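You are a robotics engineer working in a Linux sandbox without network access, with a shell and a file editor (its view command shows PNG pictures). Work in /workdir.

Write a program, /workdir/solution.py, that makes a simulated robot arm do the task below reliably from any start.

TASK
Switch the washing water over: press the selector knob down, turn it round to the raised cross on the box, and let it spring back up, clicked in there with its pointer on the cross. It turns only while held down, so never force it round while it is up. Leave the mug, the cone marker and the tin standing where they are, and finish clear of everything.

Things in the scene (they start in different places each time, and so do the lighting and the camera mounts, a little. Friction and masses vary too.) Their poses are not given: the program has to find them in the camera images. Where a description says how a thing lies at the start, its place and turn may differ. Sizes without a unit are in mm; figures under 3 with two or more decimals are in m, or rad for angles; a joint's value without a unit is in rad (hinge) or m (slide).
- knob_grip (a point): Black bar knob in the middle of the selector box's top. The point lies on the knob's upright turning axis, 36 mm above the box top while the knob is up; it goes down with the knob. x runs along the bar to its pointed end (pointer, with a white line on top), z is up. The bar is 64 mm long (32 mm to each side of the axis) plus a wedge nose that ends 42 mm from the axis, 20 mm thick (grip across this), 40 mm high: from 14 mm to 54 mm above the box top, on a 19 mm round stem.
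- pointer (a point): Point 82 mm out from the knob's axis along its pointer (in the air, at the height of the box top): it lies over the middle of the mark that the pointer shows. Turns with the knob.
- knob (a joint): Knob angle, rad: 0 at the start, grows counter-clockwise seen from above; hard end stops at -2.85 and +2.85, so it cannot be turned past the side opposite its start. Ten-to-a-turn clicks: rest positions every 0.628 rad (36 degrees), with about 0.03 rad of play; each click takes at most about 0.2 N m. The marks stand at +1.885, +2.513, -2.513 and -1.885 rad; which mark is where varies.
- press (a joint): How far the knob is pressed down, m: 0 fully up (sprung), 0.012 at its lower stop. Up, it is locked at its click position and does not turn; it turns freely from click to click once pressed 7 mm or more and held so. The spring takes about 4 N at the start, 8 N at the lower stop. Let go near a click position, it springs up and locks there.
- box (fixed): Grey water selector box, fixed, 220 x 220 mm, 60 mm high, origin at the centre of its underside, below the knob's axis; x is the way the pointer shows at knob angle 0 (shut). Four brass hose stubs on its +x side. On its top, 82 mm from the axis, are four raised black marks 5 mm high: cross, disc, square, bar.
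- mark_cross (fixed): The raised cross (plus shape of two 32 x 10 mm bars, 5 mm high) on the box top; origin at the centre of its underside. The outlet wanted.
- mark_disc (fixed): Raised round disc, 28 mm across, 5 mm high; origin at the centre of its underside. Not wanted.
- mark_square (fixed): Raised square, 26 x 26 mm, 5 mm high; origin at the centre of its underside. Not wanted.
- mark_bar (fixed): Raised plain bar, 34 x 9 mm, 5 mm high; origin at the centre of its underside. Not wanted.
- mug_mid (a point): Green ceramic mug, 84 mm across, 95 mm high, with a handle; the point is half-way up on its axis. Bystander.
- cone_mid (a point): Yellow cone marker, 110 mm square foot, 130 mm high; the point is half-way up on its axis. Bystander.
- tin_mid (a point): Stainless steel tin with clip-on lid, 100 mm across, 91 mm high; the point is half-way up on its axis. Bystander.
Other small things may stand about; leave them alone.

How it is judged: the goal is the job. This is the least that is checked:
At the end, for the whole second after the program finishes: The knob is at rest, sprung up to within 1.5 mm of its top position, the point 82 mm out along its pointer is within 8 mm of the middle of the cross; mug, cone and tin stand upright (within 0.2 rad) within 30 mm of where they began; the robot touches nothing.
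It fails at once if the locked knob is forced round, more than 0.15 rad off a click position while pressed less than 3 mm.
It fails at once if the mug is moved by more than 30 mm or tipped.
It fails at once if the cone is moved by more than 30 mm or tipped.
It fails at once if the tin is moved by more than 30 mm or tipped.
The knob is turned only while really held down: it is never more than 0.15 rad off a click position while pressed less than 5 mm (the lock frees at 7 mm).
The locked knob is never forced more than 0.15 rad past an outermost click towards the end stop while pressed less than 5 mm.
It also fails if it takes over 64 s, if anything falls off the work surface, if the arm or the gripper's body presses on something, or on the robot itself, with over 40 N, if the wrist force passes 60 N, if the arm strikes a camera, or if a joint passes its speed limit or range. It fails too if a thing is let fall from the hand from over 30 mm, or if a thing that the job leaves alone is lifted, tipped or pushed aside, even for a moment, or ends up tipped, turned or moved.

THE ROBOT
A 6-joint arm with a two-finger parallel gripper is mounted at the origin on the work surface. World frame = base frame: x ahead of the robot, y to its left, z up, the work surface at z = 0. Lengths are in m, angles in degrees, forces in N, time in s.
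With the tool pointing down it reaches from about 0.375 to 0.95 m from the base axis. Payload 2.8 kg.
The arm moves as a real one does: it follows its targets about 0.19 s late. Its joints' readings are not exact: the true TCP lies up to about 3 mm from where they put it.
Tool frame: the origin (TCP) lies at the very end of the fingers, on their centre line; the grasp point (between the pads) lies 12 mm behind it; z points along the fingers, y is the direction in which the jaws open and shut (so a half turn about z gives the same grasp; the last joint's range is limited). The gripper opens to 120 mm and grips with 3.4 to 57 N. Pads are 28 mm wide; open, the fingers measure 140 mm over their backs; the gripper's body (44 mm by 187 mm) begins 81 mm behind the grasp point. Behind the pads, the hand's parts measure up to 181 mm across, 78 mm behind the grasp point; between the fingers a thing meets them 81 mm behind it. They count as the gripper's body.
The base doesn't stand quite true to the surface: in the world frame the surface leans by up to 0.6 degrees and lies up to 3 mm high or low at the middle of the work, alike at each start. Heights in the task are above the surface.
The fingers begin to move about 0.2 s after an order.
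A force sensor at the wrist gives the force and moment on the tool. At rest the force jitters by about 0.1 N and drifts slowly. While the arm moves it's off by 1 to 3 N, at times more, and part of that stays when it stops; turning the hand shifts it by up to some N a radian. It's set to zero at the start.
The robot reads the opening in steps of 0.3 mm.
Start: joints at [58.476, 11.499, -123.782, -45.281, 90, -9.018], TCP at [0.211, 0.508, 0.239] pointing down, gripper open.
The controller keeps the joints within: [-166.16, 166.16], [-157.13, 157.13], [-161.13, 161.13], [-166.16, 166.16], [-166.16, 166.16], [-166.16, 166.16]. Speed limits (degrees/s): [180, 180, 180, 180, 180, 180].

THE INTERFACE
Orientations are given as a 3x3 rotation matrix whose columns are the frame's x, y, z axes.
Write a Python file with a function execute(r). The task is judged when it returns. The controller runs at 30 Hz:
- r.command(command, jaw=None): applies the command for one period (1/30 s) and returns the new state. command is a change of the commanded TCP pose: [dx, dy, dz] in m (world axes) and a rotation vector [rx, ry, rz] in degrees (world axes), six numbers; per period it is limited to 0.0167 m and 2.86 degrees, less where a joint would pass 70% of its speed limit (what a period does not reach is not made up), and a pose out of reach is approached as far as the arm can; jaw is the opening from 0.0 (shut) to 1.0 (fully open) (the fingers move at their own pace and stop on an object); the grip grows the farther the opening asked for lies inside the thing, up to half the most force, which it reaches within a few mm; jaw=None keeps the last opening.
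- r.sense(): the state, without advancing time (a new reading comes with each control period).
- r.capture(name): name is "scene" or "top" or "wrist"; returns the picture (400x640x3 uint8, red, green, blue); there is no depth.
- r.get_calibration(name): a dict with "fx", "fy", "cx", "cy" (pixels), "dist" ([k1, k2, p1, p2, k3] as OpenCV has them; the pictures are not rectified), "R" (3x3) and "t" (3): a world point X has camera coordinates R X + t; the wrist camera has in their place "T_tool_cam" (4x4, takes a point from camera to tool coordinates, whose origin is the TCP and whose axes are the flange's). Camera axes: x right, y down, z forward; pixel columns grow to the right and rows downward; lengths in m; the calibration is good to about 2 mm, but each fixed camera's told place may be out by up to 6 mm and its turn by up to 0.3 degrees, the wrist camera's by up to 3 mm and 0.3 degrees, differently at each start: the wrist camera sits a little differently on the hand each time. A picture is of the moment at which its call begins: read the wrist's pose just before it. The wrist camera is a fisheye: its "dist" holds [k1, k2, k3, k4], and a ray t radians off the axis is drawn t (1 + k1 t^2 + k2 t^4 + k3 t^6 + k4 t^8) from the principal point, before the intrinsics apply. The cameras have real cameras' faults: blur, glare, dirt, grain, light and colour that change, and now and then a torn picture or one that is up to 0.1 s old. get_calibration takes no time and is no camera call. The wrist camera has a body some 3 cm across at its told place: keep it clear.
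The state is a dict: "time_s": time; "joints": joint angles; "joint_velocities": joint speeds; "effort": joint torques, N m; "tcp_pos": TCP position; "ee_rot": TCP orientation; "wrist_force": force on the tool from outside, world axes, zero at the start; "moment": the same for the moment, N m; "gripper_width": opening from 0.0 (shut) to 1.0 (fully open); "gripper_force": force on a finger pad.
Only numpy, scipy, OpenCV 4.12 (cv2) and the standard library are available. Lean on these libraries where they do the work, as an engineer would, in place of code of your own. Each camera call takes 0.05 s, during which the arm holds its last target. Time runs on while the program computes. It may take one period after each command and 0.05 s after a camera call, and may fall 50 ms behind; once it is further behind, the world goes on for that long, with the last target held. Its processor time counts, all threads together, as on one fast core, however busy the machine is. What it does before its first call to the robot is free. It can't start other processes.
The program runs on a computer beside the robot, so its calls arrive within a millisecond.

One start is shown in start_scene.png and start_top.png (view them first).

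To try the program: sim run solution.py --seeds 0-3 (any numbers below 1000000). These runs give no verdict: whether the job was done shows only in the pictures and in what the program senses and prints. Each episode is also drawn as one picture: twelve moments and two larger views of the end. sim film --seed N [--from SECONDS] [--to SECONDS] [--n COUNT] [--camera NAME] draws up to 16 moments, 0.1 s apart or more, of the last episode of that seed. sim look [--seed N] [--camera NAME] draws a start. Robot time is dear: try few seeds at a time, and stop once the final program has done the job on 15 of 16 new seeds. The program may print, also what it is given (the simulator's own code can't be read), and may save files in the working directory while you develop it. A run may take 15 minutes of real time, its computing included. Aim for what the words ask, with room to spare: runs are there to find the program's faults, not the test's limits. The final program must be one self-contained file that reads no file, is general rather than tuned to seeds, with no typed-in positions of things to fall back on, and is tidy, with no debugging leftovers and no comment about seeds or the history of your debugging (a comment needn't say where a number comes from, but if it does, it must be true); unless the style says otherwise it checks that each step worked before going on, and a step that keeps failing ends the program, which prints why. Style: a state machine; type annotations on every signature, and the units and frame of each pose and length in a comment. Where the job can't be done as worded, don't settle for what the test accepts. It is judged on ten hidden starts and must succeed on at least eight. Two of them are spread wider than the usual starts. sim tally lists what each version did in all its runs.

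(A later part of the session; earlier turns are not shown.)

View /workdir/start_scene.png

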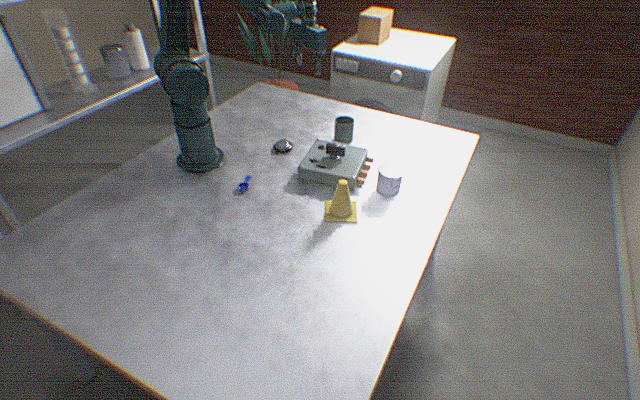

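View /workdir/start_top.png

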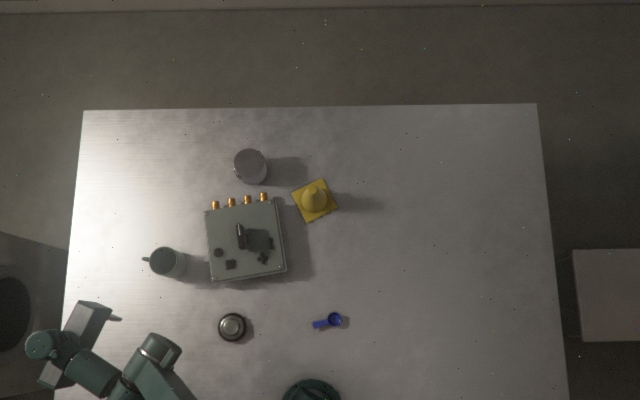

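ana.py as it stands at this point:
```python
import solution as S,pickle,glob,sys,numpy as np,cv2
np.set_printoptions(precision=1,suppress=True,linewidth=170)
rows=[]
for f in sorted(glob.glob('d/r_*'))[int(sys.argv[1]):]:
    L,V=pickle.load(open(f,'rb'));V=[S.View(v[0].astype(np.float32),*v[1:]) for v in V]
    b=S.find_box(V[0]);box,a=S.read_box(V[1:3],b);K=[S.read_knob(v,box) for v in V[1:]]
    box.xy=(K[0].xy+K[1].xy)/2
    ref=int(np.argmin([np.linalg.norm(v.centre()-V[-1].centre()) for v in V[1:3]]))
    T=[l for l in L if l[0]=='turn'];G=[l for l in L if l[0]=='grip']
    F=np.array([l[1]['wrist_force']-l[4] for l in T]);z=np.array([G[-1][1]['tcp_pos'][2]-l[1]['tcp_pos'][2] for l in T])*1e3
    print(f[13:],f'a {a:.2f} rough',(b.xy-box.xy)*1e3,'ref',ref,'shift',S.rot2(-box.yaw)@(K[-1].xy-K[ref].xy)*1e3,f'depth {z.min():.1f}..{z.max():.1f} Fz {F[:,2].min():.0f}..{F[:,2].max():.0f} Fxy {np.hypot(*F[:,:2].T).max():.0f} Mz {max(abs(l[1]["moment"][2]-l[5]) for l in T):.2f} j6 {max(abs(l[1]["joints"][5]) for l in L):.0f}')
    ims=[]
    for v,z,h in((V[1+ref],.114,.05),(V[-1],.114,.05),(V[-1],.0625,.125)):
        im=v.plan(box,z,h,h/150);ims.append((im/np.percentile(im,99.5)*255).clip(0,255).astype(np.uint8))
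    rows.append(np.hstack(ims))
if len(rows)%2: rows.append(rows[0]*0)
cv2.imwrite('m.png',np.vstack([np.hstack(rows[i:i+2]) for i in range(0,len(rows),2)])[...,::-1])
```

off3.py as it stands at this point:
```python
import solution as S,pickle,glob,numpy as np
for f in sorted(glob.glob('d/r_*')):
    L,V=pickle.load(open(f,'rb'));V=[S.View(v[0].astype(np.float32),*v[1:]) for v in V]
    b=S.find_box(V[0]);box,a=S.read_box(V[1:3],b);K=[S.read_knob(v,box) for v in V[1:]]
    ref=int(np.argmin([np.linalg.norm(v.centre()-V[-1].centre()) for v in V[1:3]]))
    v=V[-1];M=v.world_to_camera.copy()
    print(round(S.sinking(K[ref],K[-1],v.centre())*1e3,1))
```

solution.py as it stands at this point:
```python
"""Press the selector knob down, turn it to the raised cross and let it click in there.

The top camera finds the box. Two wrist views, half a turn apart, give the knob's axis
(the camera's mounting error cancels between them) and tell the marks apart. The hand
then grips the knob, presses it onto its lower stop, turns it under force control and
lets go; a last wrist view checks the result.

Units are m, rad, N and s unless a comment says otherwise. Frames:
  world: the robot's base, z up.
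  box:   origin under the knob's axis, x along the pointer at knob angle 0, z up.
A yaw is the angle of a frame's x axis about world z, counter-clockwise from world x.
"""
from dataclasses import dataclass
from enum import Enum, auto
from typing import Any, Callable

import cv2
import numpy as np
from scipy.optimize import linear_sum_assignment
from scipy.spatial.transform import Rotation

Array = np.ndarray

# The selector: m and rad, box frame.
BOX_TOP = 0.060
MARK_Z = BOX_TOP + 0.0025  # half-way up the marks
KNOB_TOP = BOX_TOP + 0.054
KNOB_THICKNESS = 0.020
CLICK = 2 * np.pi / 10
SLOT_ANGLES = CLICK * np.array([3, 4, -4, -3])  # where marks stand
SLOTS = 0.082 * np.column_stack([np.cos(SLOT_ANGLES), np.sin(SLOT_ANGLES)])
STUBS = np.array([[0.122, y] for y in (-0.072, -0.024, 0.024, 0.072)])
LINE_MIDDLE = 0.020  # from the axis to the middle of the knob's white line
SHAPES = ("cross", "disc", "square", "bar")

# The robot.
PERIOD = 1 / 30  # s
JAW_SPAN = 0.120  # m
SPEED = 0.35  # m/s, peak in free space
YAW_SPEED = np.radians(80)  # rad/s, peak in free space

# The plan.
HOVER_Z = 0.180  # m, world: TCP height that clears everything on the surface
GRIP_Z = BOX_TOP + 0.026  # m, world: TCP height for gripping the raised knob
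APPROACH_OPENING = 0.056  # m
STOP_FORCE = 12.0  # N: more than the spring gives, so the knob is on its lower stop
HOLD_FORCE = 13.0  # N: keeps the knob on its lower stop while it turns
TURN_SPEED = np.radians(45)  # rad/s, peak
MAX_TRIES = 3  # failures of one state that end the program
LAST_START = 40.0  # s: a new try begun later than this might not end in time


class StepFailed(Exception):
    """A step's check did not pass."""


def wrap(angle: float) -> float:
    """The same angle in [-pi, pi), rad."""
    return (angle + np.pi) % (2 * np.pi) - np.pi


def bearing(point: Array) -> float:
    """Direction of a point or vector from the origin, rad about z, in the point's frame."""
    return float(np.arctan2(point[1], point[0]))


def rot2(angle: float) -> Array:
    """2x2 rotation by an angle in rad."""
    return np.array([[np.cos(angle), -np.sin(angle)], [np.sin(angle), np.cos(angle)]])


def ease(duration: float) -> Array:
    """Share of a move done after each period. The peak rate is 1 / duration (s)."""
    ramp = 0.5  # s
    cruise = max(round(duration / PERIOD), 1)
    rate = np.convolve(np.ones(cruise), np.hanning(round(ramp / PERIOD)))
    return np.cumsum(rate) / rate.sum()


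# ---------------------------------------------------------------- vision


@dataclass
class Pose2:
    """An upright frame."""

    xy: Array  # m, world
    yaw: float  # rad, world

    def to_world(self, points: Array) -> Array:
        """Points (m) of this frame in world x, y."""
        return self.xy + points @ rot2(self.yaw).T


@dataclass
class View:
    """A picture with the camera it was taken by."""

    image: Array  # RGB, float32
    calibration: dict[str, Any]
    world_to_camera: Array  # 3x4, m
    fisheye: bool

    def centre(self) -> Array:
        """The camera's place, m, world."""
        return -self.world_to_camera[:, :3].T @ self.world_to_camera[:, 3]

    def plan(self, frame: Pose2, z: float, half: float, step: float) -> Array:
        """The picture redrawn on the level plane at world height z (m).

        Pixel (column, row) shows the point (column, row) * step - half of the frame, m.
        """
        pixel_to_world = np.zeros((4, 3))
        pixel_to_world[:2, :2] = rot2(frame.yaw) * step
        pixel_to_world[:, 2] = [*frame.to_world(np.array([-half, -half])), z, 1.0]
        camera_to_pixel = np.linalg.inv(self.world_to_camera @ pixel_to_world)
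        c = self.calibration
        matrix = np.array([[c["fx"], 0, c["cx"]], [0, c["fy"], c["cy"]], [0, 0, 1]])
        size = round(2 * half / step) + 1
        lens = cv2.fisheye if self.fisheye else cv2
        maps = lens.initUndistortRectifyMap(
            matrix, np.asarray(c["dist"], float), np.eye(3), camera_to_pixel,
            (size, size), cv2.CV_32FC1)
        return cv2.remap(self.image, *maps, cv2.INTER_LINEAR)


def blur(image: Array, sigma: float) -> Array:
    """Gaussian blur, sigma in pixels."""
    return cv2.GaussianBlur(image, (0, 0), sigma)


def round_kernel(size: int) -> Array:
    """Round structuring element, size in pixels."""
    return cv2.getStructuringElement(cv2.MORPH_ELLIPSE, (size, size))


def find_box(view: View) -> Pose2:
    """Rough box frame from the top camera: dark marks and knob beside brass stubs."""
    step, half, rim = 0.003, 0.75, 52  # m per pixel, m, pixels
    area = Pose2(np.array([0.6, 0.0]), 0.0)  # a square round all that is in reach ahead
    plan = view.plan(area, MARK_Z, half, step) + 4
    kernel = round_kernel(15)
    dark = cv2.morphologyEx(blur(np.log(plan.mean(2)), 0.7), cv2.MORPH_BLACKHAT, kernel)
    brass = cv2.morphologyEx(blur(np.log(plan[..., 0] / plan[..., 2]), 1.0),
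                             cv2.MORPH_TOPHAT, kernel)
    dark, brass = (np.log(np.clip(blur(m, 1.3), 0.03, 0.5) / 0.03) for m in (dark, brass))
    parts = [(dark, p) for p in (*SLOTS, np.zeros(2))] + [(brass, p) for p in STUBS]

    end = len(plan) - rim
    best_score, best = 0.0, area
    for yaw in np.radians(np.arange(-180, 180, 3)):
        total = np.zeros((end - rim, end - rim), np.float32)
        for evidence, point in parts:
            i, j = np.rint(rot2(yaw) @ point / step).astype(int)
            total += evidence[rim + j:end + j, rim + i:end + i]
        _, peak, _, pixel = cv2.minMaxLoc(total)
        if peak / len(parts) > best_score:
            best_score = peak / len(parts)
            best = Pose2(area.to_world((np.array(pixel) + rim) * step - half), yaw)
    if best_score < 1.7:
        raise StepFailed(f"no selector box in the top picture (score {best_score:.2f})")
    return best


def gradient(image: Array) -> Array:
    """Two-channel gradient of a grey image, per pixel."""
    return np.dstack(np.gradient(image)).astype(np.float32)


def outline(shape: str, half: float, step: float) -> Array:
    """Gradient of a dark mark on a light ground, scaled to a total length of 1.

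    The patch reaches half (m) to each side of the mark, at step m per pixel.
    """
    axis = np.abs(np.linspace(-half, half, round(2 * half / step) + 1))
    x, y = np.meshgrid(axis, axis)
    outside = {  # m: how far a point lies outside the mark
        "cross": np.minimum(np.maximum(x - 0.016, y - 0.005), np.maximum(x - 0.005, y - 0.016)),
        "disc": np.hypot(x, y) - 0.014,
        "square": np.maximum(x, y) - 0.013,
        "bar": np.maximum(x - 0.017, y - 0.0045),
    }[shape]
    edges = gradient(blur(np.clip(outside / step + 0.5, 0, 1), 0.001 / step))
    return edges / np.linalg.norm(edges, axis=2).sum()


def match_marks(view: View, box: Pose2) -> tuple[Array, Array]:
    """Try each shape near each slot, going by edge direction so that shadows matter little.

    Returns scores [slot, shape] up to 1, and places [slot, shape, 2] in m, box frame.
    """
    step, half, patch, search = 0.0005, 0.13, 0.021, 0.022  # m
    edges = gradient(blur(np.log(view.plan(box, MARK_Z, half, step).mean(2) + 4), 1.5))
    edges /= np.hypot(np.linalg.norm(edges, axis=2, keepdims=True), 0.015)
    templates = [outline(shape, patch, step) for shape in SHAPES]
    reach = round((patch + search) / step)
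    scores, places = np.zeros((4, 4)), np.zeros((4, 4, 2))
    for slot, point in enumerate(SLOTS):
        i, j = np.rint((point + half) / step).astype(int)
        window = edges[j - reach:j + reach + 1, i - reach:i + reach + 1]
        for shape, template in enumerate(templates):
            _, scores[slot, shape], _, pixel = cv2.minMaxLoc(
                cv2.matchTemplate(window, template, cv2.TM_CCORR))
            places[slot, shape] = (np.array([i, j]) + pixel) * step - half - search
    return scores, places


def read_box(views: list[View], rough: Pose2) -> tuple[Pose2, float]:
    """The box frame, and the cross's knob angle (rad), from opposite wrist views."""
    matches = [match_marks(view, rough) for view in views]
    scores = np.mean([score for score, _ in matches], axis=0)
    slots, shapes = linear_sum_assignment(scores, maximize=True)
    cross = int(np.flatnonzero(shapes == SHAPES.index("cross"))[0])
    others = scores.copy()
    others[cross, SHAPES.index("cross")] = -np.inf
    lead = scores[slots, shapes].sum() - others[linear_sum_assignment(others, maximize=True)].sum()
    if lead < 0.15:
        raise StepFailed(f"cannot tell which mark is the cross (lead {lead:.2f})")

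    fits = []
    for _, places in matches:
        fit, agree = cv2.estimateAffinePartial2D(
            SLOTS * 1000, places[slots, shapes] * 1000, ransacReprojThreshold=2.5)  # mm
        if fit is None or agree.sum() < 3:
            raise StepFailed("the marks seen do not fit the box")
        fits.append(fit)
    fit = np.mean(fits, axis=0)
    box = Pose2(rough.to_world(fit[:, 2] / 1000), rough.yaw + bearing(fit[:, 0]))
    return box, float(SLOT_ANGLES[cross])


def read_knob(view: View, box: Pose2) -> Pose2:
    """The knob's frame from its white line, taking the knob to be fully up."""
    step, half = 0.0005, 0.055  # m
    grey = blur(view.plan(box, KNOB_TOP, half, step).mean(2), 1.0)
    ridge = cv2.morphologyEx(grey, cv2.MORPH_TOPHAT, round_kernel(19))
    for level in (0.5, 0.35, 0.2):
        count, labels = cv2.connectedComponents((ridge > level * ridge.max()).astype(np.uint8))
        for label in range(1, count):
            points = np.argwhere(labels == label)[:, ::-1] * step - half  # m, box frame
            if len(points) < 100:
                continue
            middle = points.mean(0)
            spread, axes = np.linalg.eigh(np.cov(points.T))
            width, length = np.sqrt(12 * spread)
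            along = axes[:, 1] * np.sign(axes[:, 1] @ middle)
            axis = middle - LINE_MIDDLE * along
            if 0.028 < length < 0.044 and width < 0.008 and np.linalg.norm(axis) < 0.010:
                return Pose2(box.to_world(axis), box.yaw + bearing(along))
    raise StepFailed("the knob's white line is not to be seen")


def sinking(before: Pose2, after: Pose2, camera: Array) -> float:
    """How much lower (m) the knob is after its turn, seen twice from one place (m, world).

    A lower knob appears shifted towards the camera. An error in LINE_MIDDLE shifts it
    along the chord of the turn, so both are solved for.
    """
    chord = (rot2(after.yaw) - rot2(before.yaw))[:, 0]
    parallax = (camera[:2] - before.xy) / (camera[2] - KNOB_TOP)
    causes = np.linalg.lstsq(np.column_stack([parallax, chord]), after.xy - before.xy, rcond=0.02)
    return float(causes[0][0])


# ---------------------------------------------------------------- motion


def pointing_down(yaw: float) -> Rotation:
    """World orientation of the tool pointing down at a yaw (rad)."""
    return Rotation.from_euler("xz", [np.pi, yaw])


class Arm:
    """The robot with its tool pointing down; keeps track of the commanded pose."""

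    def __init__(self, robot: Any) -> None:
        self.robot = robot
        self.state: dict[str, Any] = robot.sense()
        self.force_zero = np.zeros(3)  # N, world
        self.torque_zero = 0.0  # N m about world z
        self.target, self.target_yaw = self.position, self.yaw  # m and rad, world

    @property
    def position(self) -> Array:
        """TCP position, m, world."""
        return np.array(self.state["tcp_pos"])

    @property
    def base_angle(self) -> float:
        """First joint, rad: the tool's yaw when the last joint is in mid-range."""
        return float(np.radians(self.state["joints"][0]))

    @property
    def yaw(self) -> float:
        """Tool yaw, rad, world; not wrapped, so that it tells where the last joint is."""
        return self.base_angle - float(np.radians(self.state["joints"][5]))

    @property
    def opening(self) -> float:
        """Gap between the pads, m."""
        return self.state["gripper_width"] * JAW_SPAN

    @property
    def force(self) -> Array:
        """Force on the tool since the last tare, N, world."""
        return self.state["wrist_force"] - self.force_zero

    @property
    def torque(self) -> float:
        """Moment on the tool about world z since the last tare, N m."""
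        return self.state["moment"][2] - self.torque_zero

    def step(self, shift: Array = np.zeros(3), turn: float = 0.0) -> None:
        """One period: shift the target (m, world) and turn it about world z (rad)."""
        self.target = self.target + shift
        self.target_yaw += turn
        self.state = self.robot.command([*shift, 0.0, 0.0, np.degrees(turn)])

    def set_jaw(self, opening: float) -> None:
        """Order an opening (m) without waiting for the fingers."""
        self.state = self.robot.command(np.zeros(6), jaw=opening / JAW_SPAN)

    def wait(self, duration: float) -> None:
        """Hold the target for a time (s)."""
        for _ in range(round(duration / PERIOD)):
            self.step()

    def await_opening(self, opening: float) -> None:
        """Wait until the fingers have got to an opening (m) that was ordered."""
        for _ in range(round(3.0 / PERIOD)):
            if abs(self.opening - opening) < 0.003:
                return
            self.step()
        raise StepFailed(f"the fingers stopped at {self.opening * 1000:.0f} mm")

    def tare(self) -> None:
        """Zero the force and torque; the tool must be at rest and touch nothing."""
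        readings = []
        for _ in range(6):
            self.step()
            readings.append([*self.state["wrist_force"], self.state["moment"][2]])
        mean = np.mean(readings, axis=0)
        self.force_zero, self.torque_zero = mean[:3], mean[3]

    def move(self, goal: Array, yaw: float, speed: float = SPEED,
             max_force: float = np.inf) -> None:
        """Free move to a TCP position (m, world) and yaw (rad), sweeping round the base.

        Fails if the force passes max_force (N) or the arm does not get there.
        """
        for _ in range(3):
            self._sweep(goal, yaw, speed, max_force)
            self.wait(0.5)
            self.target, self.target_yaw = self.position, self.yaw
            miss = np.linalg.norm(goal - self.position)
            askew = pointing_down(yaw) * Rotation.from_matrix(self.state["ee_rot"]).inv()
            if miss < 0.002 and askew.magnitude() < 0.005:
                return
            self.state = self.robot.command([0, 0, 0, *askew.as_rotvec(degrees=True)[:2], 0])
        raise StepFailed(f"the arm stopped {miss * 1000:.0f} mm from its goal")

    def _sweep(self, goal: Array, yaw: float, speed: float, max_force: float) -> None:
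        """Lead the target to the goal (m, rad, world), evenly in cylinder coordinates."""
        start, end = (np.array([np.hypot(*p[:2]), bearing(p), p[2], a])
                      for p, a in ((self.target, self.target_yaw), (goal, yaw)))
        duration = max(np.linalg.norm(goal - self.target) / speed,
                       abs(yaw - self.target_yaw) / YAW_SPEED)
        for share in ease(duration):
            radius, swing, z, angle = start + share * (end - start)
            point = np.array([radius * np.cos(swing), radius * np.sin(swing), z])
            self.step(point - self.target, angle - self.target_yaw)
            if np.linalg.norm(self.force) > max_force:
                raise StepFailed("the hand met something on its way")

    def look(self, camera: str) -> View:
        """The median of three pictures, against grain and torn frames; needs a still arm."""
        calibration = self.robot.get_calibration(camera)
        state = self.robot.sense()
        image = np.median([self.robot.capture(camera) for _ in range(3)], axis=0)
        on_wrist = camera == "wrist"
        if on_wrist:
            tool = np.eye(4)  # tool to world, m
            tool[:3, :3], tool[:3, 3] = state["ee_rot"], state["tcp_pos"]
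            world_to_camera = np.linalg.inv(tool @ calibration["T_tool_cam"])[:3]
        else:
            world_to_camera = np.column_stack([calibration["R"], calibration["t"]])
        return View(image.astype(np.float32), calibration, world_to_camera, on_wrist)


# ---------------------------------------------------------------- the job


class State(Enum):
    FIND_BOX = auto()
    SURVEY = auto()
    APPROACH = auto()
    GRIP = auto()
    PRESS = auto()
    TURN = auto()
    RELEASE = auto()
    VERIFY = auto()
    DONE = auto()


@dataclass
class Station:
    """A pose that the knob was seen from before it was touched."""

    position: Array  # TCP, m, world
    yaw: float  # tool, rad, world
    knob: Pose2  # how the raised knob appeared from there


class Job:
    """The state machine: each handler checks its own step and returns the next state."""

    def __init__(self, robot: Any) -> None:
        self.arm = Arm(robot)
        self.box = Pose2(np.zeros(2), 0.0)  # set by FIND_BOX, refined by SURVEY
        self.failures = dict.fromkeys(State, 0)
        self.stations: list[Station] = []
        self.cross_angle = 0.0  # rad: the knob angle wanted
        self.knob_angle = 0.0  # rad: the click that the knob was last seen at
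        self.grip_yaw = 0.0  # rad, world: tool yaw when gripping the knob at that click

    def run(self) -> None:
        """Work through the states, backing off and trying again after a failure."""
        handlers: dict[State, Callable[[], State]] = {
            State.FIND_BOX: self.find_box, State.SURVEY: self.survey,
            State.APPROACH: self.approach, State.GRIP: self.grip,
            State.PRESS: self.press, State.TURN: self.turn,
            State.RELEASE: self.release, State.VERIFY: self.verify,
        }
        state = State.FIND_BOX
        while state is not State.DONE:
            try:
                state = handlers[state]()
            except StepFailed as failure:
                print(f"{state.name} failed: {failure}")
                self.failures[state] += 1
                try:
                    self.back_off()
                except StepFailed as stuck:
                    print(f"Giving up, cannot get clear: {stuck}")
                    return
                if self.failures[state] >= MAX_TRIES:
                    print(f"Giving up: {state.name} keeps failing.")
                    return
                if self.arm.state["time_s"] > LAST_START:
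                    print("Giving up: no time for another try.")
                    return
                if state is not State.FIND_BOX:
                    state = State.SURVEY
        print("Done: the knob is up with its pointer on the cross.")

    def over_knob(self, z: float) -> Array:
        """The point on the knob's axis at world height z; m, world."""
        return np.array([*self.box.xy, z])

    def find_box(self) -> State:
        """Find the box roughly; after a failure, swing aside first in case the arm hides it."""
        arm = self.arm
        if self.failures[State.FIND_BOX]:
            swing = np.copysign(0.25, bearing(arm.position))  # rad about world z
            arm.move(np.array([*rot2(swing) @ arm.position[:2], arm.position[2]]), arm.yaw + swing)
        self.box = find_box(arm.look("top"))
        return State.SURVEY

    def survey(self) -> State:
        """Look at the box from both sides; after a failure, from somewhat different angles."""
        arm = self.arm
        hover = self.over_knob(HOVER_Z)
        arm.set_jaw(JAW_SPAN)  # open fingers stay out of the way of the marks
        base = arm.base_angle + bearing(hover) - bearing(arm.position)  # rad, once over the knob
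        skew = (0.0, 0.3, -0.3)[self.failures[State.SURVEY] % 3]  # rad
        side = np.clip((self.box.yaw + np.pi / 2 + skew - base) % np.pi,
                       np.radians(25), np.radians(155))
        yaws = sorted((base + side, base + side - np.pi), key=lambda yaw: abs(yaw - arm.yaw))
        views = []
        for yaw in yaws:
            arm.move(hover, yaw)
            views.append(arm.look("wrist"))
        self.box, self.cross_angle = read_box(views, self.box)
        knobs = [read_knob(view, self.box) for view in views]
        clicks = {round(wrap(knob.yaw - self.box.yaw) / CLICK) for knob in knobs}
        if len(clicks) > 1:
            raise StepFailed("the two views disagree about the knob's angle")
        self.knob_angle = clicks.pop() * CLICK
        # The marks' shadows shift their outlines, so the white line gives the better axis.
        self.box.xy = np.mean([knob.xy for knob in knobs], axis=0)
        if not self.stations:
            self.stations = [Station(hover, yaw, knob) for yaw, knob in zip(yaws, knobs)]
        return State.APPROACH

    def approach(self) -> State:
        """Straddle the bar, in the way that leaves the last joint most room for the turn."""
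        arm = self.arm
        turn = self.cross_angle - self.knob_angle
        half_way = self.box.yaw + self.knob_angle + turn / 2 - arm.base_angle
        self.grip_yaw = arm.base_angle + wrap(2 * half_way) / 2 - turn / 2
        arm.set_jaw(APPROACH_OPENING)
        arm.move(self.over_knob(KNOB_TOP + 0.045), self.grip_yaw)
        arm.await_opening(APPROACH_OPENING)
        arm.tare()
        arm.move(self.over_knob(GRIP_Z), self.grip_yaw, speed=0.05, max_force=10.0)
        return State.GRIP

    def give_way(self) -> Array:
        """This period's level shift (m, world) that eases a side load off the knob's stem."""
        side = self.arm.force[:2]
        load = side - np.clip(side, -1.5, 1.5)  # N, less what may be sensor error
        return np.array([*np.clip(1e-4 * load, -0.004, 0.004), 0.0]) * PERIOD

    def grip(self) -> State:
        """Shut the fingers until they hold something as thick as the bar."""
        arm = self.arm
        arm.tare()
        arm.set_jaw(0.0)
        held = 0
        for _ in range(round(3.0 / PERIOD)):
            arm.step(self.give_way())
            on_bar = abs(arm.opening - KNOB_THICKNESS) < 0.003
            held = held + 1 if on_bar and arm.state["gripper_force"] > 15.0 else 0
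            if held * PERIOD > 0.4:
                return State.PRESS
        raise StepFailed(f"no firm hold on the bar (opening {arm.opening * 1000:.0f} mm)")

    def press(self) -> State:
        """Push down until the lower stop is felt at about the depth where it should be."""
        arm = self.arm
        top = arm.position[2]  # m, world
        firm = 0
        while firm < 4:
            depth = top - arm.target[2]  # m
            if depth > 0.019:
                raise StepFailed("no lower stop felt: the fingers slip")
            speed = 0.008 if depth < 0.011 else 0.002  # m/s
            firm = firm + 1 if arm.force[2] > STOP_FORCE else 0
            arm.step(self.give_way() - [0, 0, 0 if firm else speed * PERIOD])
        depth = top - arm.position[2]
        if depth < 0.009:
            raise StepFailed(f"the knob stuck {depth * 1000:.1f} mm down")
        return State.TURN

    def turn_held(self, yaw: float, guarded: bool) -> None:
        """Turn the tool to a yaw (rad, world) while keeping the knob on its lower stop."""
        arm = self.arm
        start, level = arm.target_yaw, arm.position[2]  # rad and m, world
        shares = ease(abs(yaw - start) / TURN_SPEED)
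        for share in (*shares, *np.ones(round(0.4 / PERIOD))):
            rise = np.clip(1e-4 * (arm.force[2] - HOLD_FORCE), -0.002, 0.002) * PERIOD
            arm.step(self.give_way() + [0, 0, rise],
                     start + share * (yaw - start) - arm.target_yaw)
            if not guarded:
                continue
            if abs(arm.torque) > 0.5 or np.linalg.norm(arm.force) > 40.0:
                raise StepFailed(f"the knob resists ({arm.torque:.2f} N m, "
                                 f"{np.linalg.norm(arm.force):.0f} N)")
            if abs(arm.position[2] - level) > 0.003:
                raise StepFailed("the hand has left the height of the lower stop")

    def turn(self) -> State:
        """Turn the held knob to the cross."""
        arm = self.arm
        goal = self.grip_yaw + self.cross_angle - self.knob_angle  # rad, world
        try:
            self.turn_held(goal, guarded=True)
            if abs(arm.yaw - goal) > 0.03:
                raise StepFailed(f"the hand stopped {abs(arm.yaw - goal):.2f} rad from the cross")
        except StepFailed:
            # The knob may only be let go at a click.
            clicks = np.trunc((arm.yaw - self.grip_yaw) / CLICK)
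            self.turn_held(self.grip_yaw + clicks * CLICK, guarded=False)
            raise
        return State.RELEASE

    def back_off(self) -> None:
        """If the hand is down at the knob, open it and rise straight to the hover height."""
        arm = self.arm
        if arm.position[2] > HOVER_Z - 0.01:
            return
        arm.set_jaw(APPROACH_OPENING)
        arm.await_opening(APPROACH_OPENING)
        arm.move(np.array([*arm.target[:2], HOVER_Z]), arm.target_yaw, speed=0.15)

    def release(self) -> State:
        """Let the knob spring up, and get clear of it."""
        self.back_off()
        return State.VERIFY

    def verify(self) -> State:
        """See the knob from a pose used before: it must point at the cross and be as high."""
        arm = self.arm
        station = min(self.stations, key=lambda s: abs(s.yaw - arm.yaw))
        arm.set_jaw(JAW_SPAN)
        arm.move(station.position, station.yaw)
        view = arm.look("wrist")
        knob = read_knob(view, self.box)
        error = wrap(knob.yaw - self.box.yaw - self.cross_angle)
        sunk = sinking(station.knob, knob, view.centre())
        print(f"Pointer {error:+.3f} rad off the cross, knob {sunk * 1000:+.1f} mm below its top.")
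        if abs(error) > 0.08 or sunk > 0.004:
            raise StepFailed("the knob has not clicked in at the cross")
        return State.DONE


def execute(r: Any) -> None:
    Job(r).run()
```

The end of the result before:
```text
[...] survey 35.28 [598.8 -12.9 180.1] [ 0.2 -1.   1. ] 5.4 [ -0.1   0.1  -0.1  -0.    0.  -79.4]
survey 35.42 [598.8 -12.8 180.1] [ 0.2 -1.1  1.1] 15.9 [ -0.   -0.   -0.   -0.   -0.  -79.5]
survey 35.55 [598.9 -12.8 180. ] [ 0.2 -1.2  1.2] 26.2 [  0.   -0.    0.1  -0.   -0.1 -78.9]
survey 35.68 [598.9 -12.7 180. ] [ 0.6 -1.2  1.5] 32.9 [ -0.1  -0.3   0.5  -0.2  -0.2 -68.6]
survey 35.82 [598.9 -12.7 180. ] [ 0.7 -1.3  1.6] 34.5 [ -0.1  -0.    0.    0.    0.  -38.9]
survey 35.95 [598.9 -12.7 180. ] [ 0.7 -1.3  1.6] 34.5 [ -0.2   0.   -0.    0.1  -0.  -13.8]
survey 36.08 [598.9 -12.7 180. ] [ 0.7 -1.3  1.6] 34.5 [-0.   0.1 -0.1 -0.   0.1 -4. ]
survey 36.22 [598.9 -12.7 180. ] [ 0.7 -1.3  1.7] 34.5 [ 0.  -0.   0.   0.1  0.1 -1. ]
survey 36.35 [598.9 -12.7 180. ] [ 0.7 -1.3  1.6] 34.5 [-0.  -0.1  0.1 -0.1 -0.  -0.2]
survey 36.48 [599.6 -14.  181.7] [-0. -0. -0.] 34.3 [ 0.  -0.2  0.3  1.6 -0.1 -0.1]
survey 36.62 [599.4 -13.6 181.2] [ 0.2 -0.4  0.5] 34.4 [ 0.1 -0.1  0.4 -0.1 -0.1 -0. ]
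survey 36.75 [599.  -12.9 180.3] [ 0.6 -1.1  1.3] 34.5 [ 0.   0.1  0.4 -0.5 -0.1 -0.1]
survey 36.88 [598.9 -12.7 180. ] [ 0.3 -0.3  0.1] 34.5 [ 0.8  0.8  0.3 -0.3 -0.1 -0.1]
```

```bash
cd /workdir; cat > miss.py <<'E'
import pickle,glob,numpy as np,sys
np.set_printoptions(precision=1,suppress=True,linewidth=200)
for f in sorted(glob.glob('d/r_*'))[int(sys.argv[1]):]:
    L,V=pickle.load(open(f,'rb'));out=[];still=0
    for a,b in zip(L,L[1:]):
        if np.allclose(a[2],b[2],atol=1e-9,rtol=0) and abs(a[3]-b[3])<1e-9: still+=1
        else: still=0
        if still==14 and b[0] in('survey','approach','verify'): out.append(b[0][0]+str((b[1]['tcp_pos']-b[2])*1e3))
    print(f[13:],*out)
E
python3 miss.py 0
```

```text
6_0.564_0.012.pkl s[2.3 5.  6.6] s[ 0.6 -0.5  0.4] s[-0.1 -0.5 -0.2] a[-0.1  0.9 -0. ] a[ 0.1 -0.3  0.1] v[ 0.6 -0.8  1.4]
8_0.454_0.222.pkl s[2.6 4.9 7.1] s[ 0.1 -0.4 -0.1] s[ 0.4 -0.3  0.1] a[-1.2 -0.5 -0.8] a[0.9 0.7 0.7] v[ 1.1 -1.   0.5]
0_0.646_0.012.pkl s[2.3 5.1 6.6] s[ 0.6 -0.6  0.4] s[-0.1 -0.5 -0.2] a[-0.9  1.  -0.7] a[ 0.7 -0.5  0.6] v[ 0.7 -1.3  0.8]
3_0.590_-0.122.pkl s[2.5 5.1 6.6] s[ 0.5 -0.7  0.4] s[-0.3 -0.5 -0.3] a[0.1 1.1 0. ] a[ 0.1 -0.5  0.2] v[ 0.8 -0.6  2.8] v[-0.   0.2 -1.6]
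6_0.546_0.002.pkl s[2.7 5.  7. ] s[ 0.  -0.5 -0. ] s[-0.  -0.5 -0.1] a[0.  0.2 0.1] a[0.2 0.6 0.2] v[ 0.6 -0.8  1.4]
7_0.605_0.099.pkl s[2.1 5.  6.5] s[ 0.7 -0.4  0.5] s[ 0.  -0.5 -0.2] a[-1.3  1.  -0.8] a[ 0.9 -0.5  0.6] v[0.1 0.6 0.3]
7_0.618_-0.108.pkl s[2.4 5.2 6.6] s[ 0.5 -0.7  0.5] s[-0.2 -0.5 -0.2] a[-0.9  0.5 -0.6] a[0.8 0.3 0.5] v[ 0.6 -0.3  0.7]
5_0.599_-0.013.pkl s[-0.6  0.5 -1.2] s[ 0.7 -0.4 -0.2] s[ 0.6 -0.8  1.3] s[-0.8 -0.4  0.3] a[ 0.1  1.5 -0.7] a[ 0.  -0.7  0.1] s[ 0.8 -1.4  2.6] s[ 0.2  1.3 -1.5] s[-0.5  1.4 -2. ] s[-0.6 -1.1  0.6] s[ 0.7 -1.3  1.6] s[ 0.9  0.8 -0.3] a[-1.   1.4 -1. ] a[ 0.  -1.1  0.2] v[ 0.7 -0.6  1.7]
```

```bash
cd /workdir; python3 - <<'E'
s=open('solution.py').read()
def rep(a,b):
    global s
    assert s.count(a)==1,a
    s=s.replace(a,b)
a=s.index("            self.target, self.target_yaw = self.position, self.yaw\n            miss");b=s.index('        raise StepFailed(f"the arm stopped')
s=s[:a]+"""            miss = np.linalg.norm(goal - self.position)
            if miss < 0.004 and abs(yaw - self.yaw) < 0.01:  # joint friction leaves a little
                return
            self.target, self.target_yaw = self.position, self.yaw
"""+s[b:]
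a=s.index("def pointing_down");b=s.index("class Arm")
s=s[:a]+s[b:]
rep("from scipy.spatial.transform import Rotation\n","")
rep("TURN_SPEED = np.radians(45)  # rad/s, peak\n","TURN_SPEED = np.radians(35)  # rad/s, peak\nYIELD = 2e-4  # m/s per N: how fast the hand gives way to a force it should not feel\n")
rep("np.clip(1e-4 * load, -0.004, 0.004)","np.clip(YIELD * load, -0.004, 0.004)")
rep("np.clip(1e-4 * (arm.force[2] - HOLD_FORCE), -0.002, 0.002)","np.clip(YIELD * (arm.force[2] - HOLD_FORCE), -0.003, 0.003)")
rep("LAST_START = 40.0","LAST_START = 38.0")
open('solution.py','w').write(s)
E
cat solution.py tail.py > dev.py; sim run dev.py --seeds 119,102,4 | grep -v drawn; python3 ana.py -3; python3 miss.py -3
```

```text
seed 119: ran (24.78 s, 0.15 s of it while the program computed)
  peaks (forces smoothed over 0.04 s; joint_speed as a share of its limit): {'wrist_N': 23.08, 'joint_speed': 0.45}
  printed:
    Pointer -0.001 rad off the cross, knob -0.7 mm below its top.
    Done: the knob is up with its pointer on the cross.
    /workdir/d/r_1799215758_0.605_0.099.pkl yaw -14.1 cross 1.88
seed 102: ran (24.97 s, 0.07 s of it while the program computed)
  peaks (forces smoothed over 0.04 s; joint_speed as a share of its limit): {'wrist_N': 26.25, 'joint_speed': 0.45}
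  printed:
    Pointer -0.001 rad off the cross, knob -6.3 mm below its top.
    Done: the knob is up with its pointer on the cross.
    /workdir/d/r_1799215758_0.599_-0.013.pkl yaw -38.2 cross -1.88
seed 4: ran (26.82 s, 0.16 s of it while the program computed)
  peaks (forces smoothed over 0.04 s; joint_speed as a share of its limit): {'wrist_N': 15.26, 'joint_speed': 0.44}
  printed:
    Pointer +0.001 rad off the cross, knob -0.8 mm below its top.
    Done: the knob is up with its pointer on the cross.
    /workdir/d/r_1799215761_0.647_0.012.pkl yaw -37.0 cross 2.51
3 run
8_0.599_-0.013.pkl a -1.88 rough [1. 7.] ref 1 shift [0. 2.] depth 12.1..12.3 Fz 11..24 Fxy 9 Mz 0.19 j6 137
8_0.605_0.099.pkl a 1.88 rough [-8.1  8.7] ref 0 shift [-1.2  0.6] depth 12.1..12.3 Fz 10..21 Fxy 10 Mz 0.19 j6 107
1_0.647_0.012.pkl a 2.51 rough [-10.8   3.2] ref 0 shift [ 0.5 -0.5] depth 12.1..12.1 Fz 9..13 Fxy 7 Mz 0.18 j6 123
8_0.599_-0.013.pkl s[2.3 5.1 6.6] s[ 0.6 -0.6  0.4] s[ 0.3 -0.6  0.1] a[ 0.2 -0.5  0.1] a[ 0.4 -0.6  0.2] v[ 0.2 -1.3  0.6]
8_0.605_0.099.pkl s[2.1 5.  6.5] s[ 0.7 -0.5  0.5] s[ 0.4 -0.5  0.2] a[-0.6 -0.5 -0.6] a[ 0.5 -0.5  0.3] v[ 0.4 -0.5  0.1]
1_0.647_0.012.pkl s[2.3 5.1 6.6] s[ 0.6 -0.6  0.5] s[ 0.3 -0.5  0.2] a[-0.5 -0.5 -0.8] a[ 0.4 -0.6  0.3] v[ 0.6 -1.6  0.4]
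```

```bash
cd /workdir; python3 - <<'E'
s=open('solution.py').read()
def rep(a,b):
    global s
    assert s.count(a)==1,a
    s=s.replace(a,b)
a=s.index("def sinking");b=s.index("# ---------------------------------------------------------------- motion")
s=s[:a]+'''def sinking(before: View, after: View, box: Pose2) -> float:
    """How much lower (m) the knob is after its turn, from two views from one place.

    A lower knob appears shifted towards the camera, relative to the marks. An error in
    LINE_MIDDLE shifts it along the chord of the turn, so both are solved for.
    """
    (scores, first), (_, second) = (match_marks(view, box) for view in (before, after))
    moved = (second - first)[linear_sum_assignment(scores, maximize=True)]  # m, box frame
    old, new = (read_knob(view, box) for view in (before, after))
    shift = new.xy - old.xy - rot2(box.yaw) @ np.median(moved, axis=0)  # m, world
    camera = after.centre()
    parallax = (camera[:2] - old.xy) / (camera[2] - KNOB_TOP)
    chord = (rot2(new.yaw) - rot2(old.yaw))[:, 0]
    causes, *_ = np.linalg.lstsq(np.column_stack([parallax, chord]), shift, rcond=0.02)
    return float(causes[0])


'''+s[b:]
rep("    knob: Pose2  # how the raised knob appeared from there","    view: View")
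rep("Station(hover, yaw, knob) for yaw, knob in zip(yaws, knobs)","Station(hover, yaw, view) for yaw, view in zip(yaws, views)")
rep("""        knob = read_knob(view, self.box)
        error = wrap(knob.yaw - self.box.yaw - self.cross_angle)
        sunk = sinking(station.knob, knob, view.centre())
""","""        error = wrap(read_knob(view, self.box).yaw - self.box.yaw - self.cross_angle)
        sunk = sinking(station.view, view, self.box)
""")
open('solution.py','w').write(s)
E
sed -i 's/S.sinking(K\[ref\],K\[-1\],v.centre())/S.sinking(V[1+ref],v,box)/' off3.py; python3 off3.py | xargs
```

```text
-0.7 -0.3 -0.4 -0.3 0.9 -0.2 -1.0 0.7 -6.3 -1.0 -1.9
```

```bash
cd /workdir; python3 - <<'E'
import solution as S,pickle,glob,numpy as np,cv2
f=sorted(glob.glob('d/r_*0.599_-0.013*'))[-1]
L,V=pickle.load(open(f,'rb'));V=[S.View(v[0].astype(np.float32),*v[1:]) for v in V]
b=S.find_box(V[0]);box,a=S.read_box(V[1:3],b);ims=[]
for v in V[1:]:
    k=S.read_knob(v,box);print(S.rot2(-box.yaw)@(k.xy-box.xy),k.yaw-box.yaw,v.centre())
    im=v.plan(box,.114,.055,.0005);g=S.blur(im.mean(2),1);r=cv2.morphologyEx(g,cv2.MORPH_TOPHAT,S.round_kernel(19))
    ims.append(np.vstack([im,np.dstack([r/r.max()*255,(r>.5*r.max())*255.,r/r.max()*255])]))
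cv2.imwrite('m.png',cv2.resize(np.hstack(ims).astype(np.uint8)[...,::-1],None,fx=2,fy=2))
E
```

View /workdir/m.png

```text
[-0.00110877  0.00305215] -0.002046086130372937 [0.63236844 0.05679361 0.34310728]
[-0.00070204  0.00014855] -0.0028818193631824363 [ 0.56832024 -0.06989848  0.34289093]
[-0.00066412  0.00211079] -1.8881836061813384 [ 0.56805627 -0.07022862  0.34316212]
```

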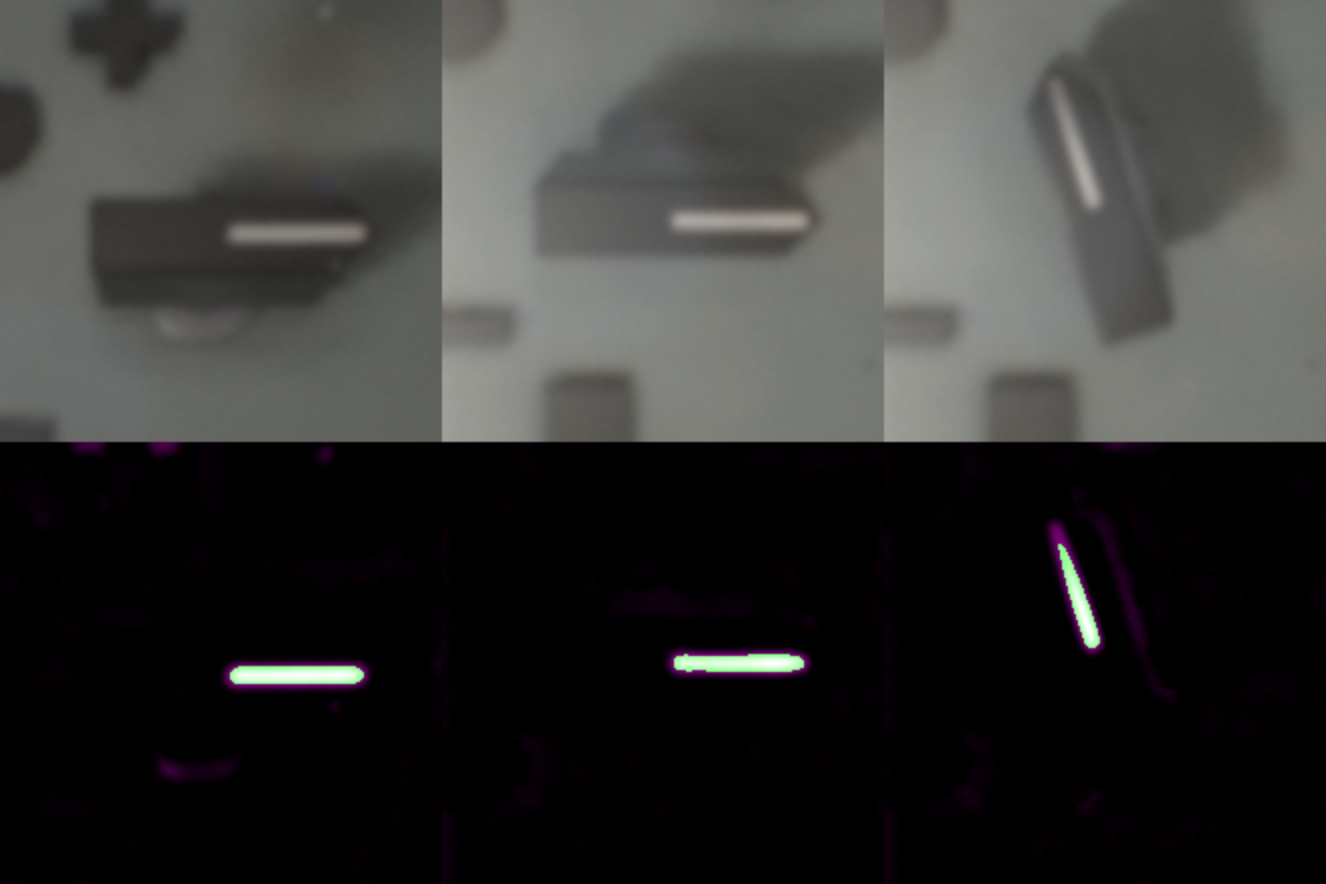

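```bash
cd /workdir; python3 - <<'E'
s=open('solution.py').read()
def rep(a,b):
    global s
    assert s.count(a)==1,a
    s=s.replace(a,b)
rep("from scipy.optimize","from scipy.ndimage import gaussian_filter1d, map_coordinates\nfrom scipy.optimize")
rep("""            axis = middle - LINE_MIDDLE * along
            if 0.028 < length < 0.044 and width < 0.008 and np.linalg.norm(axis) < 0.010:
                return Pose2(box.to_world(axis), box.yaw + bearing(along))
""","""            off_axis = np.linalg.norm(middle - LINE_MIDDLE * along)
            if not (0.028 < length < 0.044 and width < 0.008 and off_axis < 0.010):
                continue
            # Dirt on the lens can dim part of the line, so its ends are found as edges.
            trace = middle + np.arange(-0.024, 0.024, step / 2)[:, None] * along
            profile = map_coordinates(ridge, (trace.T[::-1] + half) / step, order=1)
            inner, outer = np.array_split(gaussian_filter1d(profile, 2.0, order=1), 2)
            middle = (trace[inner.argmax()] + trace[len(inner) + outer.argmin()]) / 2
            return Pose2(box.to_world(middle - LINE_MIDDLE * along), box.yaw + bearing(along))
""")
open('solution.py','w').write(s)
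E
python3 off3.py | xargs; sed 's/ - rot2(box.yaw) @ np.median(moved, axis=0)//' solution.py > s2.py; sed 's/import solution/import s2/' off3.py | python3 - | xargs;  python3 ana.py 0 | cut -c1-80
```

```text
-0.6 1.0 -0.4 -0.0 -0.7 0.9 -0.5 -0.6 0.2 0.4 -1.4
-0.6 1.0 -0.8 0.2 0.4 0.2 -0.5 -0.2 0.2 0.4 -0.7
6_0.564_0.012.pkl a 2.51 rough [1.7 6.2] ref 0 shift [-1.   0.1] depth 12.1..12.
8_0.454_0.222.pkl a 1.88 rough [-8.6 -2.1] ref 0 shift [-0.8  0.8] depth 12.0..1
0_0.646_0.012.pkl a 2.51 rough [-11.4   3.7] ref 0 shift [-0.6 -0. ] depth 12.0.
3_0.590_-0.122.pkl a -2.51 rough [0.3 2.7] ref 1 shift [-1.7 -0.6] depth 12.1..1
6_0.546_0.002.pkl a 1.88 rough [-0.8  0.3] ref 0 shift [-0.5  0.5] depth 12.2..1
7_0.605_0.099.pkl a 1.88 rough [-8.5  8.8] ref 0 shift [-1.3  1. ] depth 12.1..1
7_0.618_-0.108.pkl a 1.88 rough [-17.7   3.3] ref 0 shift [-1.   0.6] depth 12.1
5_0.599_-0.013.pkl a -1.88 rough [-1.3  2.9] ref 1 shift [-1.  -0.8] depth -93.3
8_0.599_-0.013.pkl a -1.88 rough [1. 7.] ref 1 shift [-0.7 -0.5] depth 12.1..12.
8_0.605_0.099.pkl a 1.88 rough [-8.4  8.8] ref 0 shift [-1.2  0.9] depth 12.1..1
1_0.647_0.012.pkl a 2.51 rough [-11.3   3.6] ref 0 shift [-0.5 -0. ] depth 12.1.
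```

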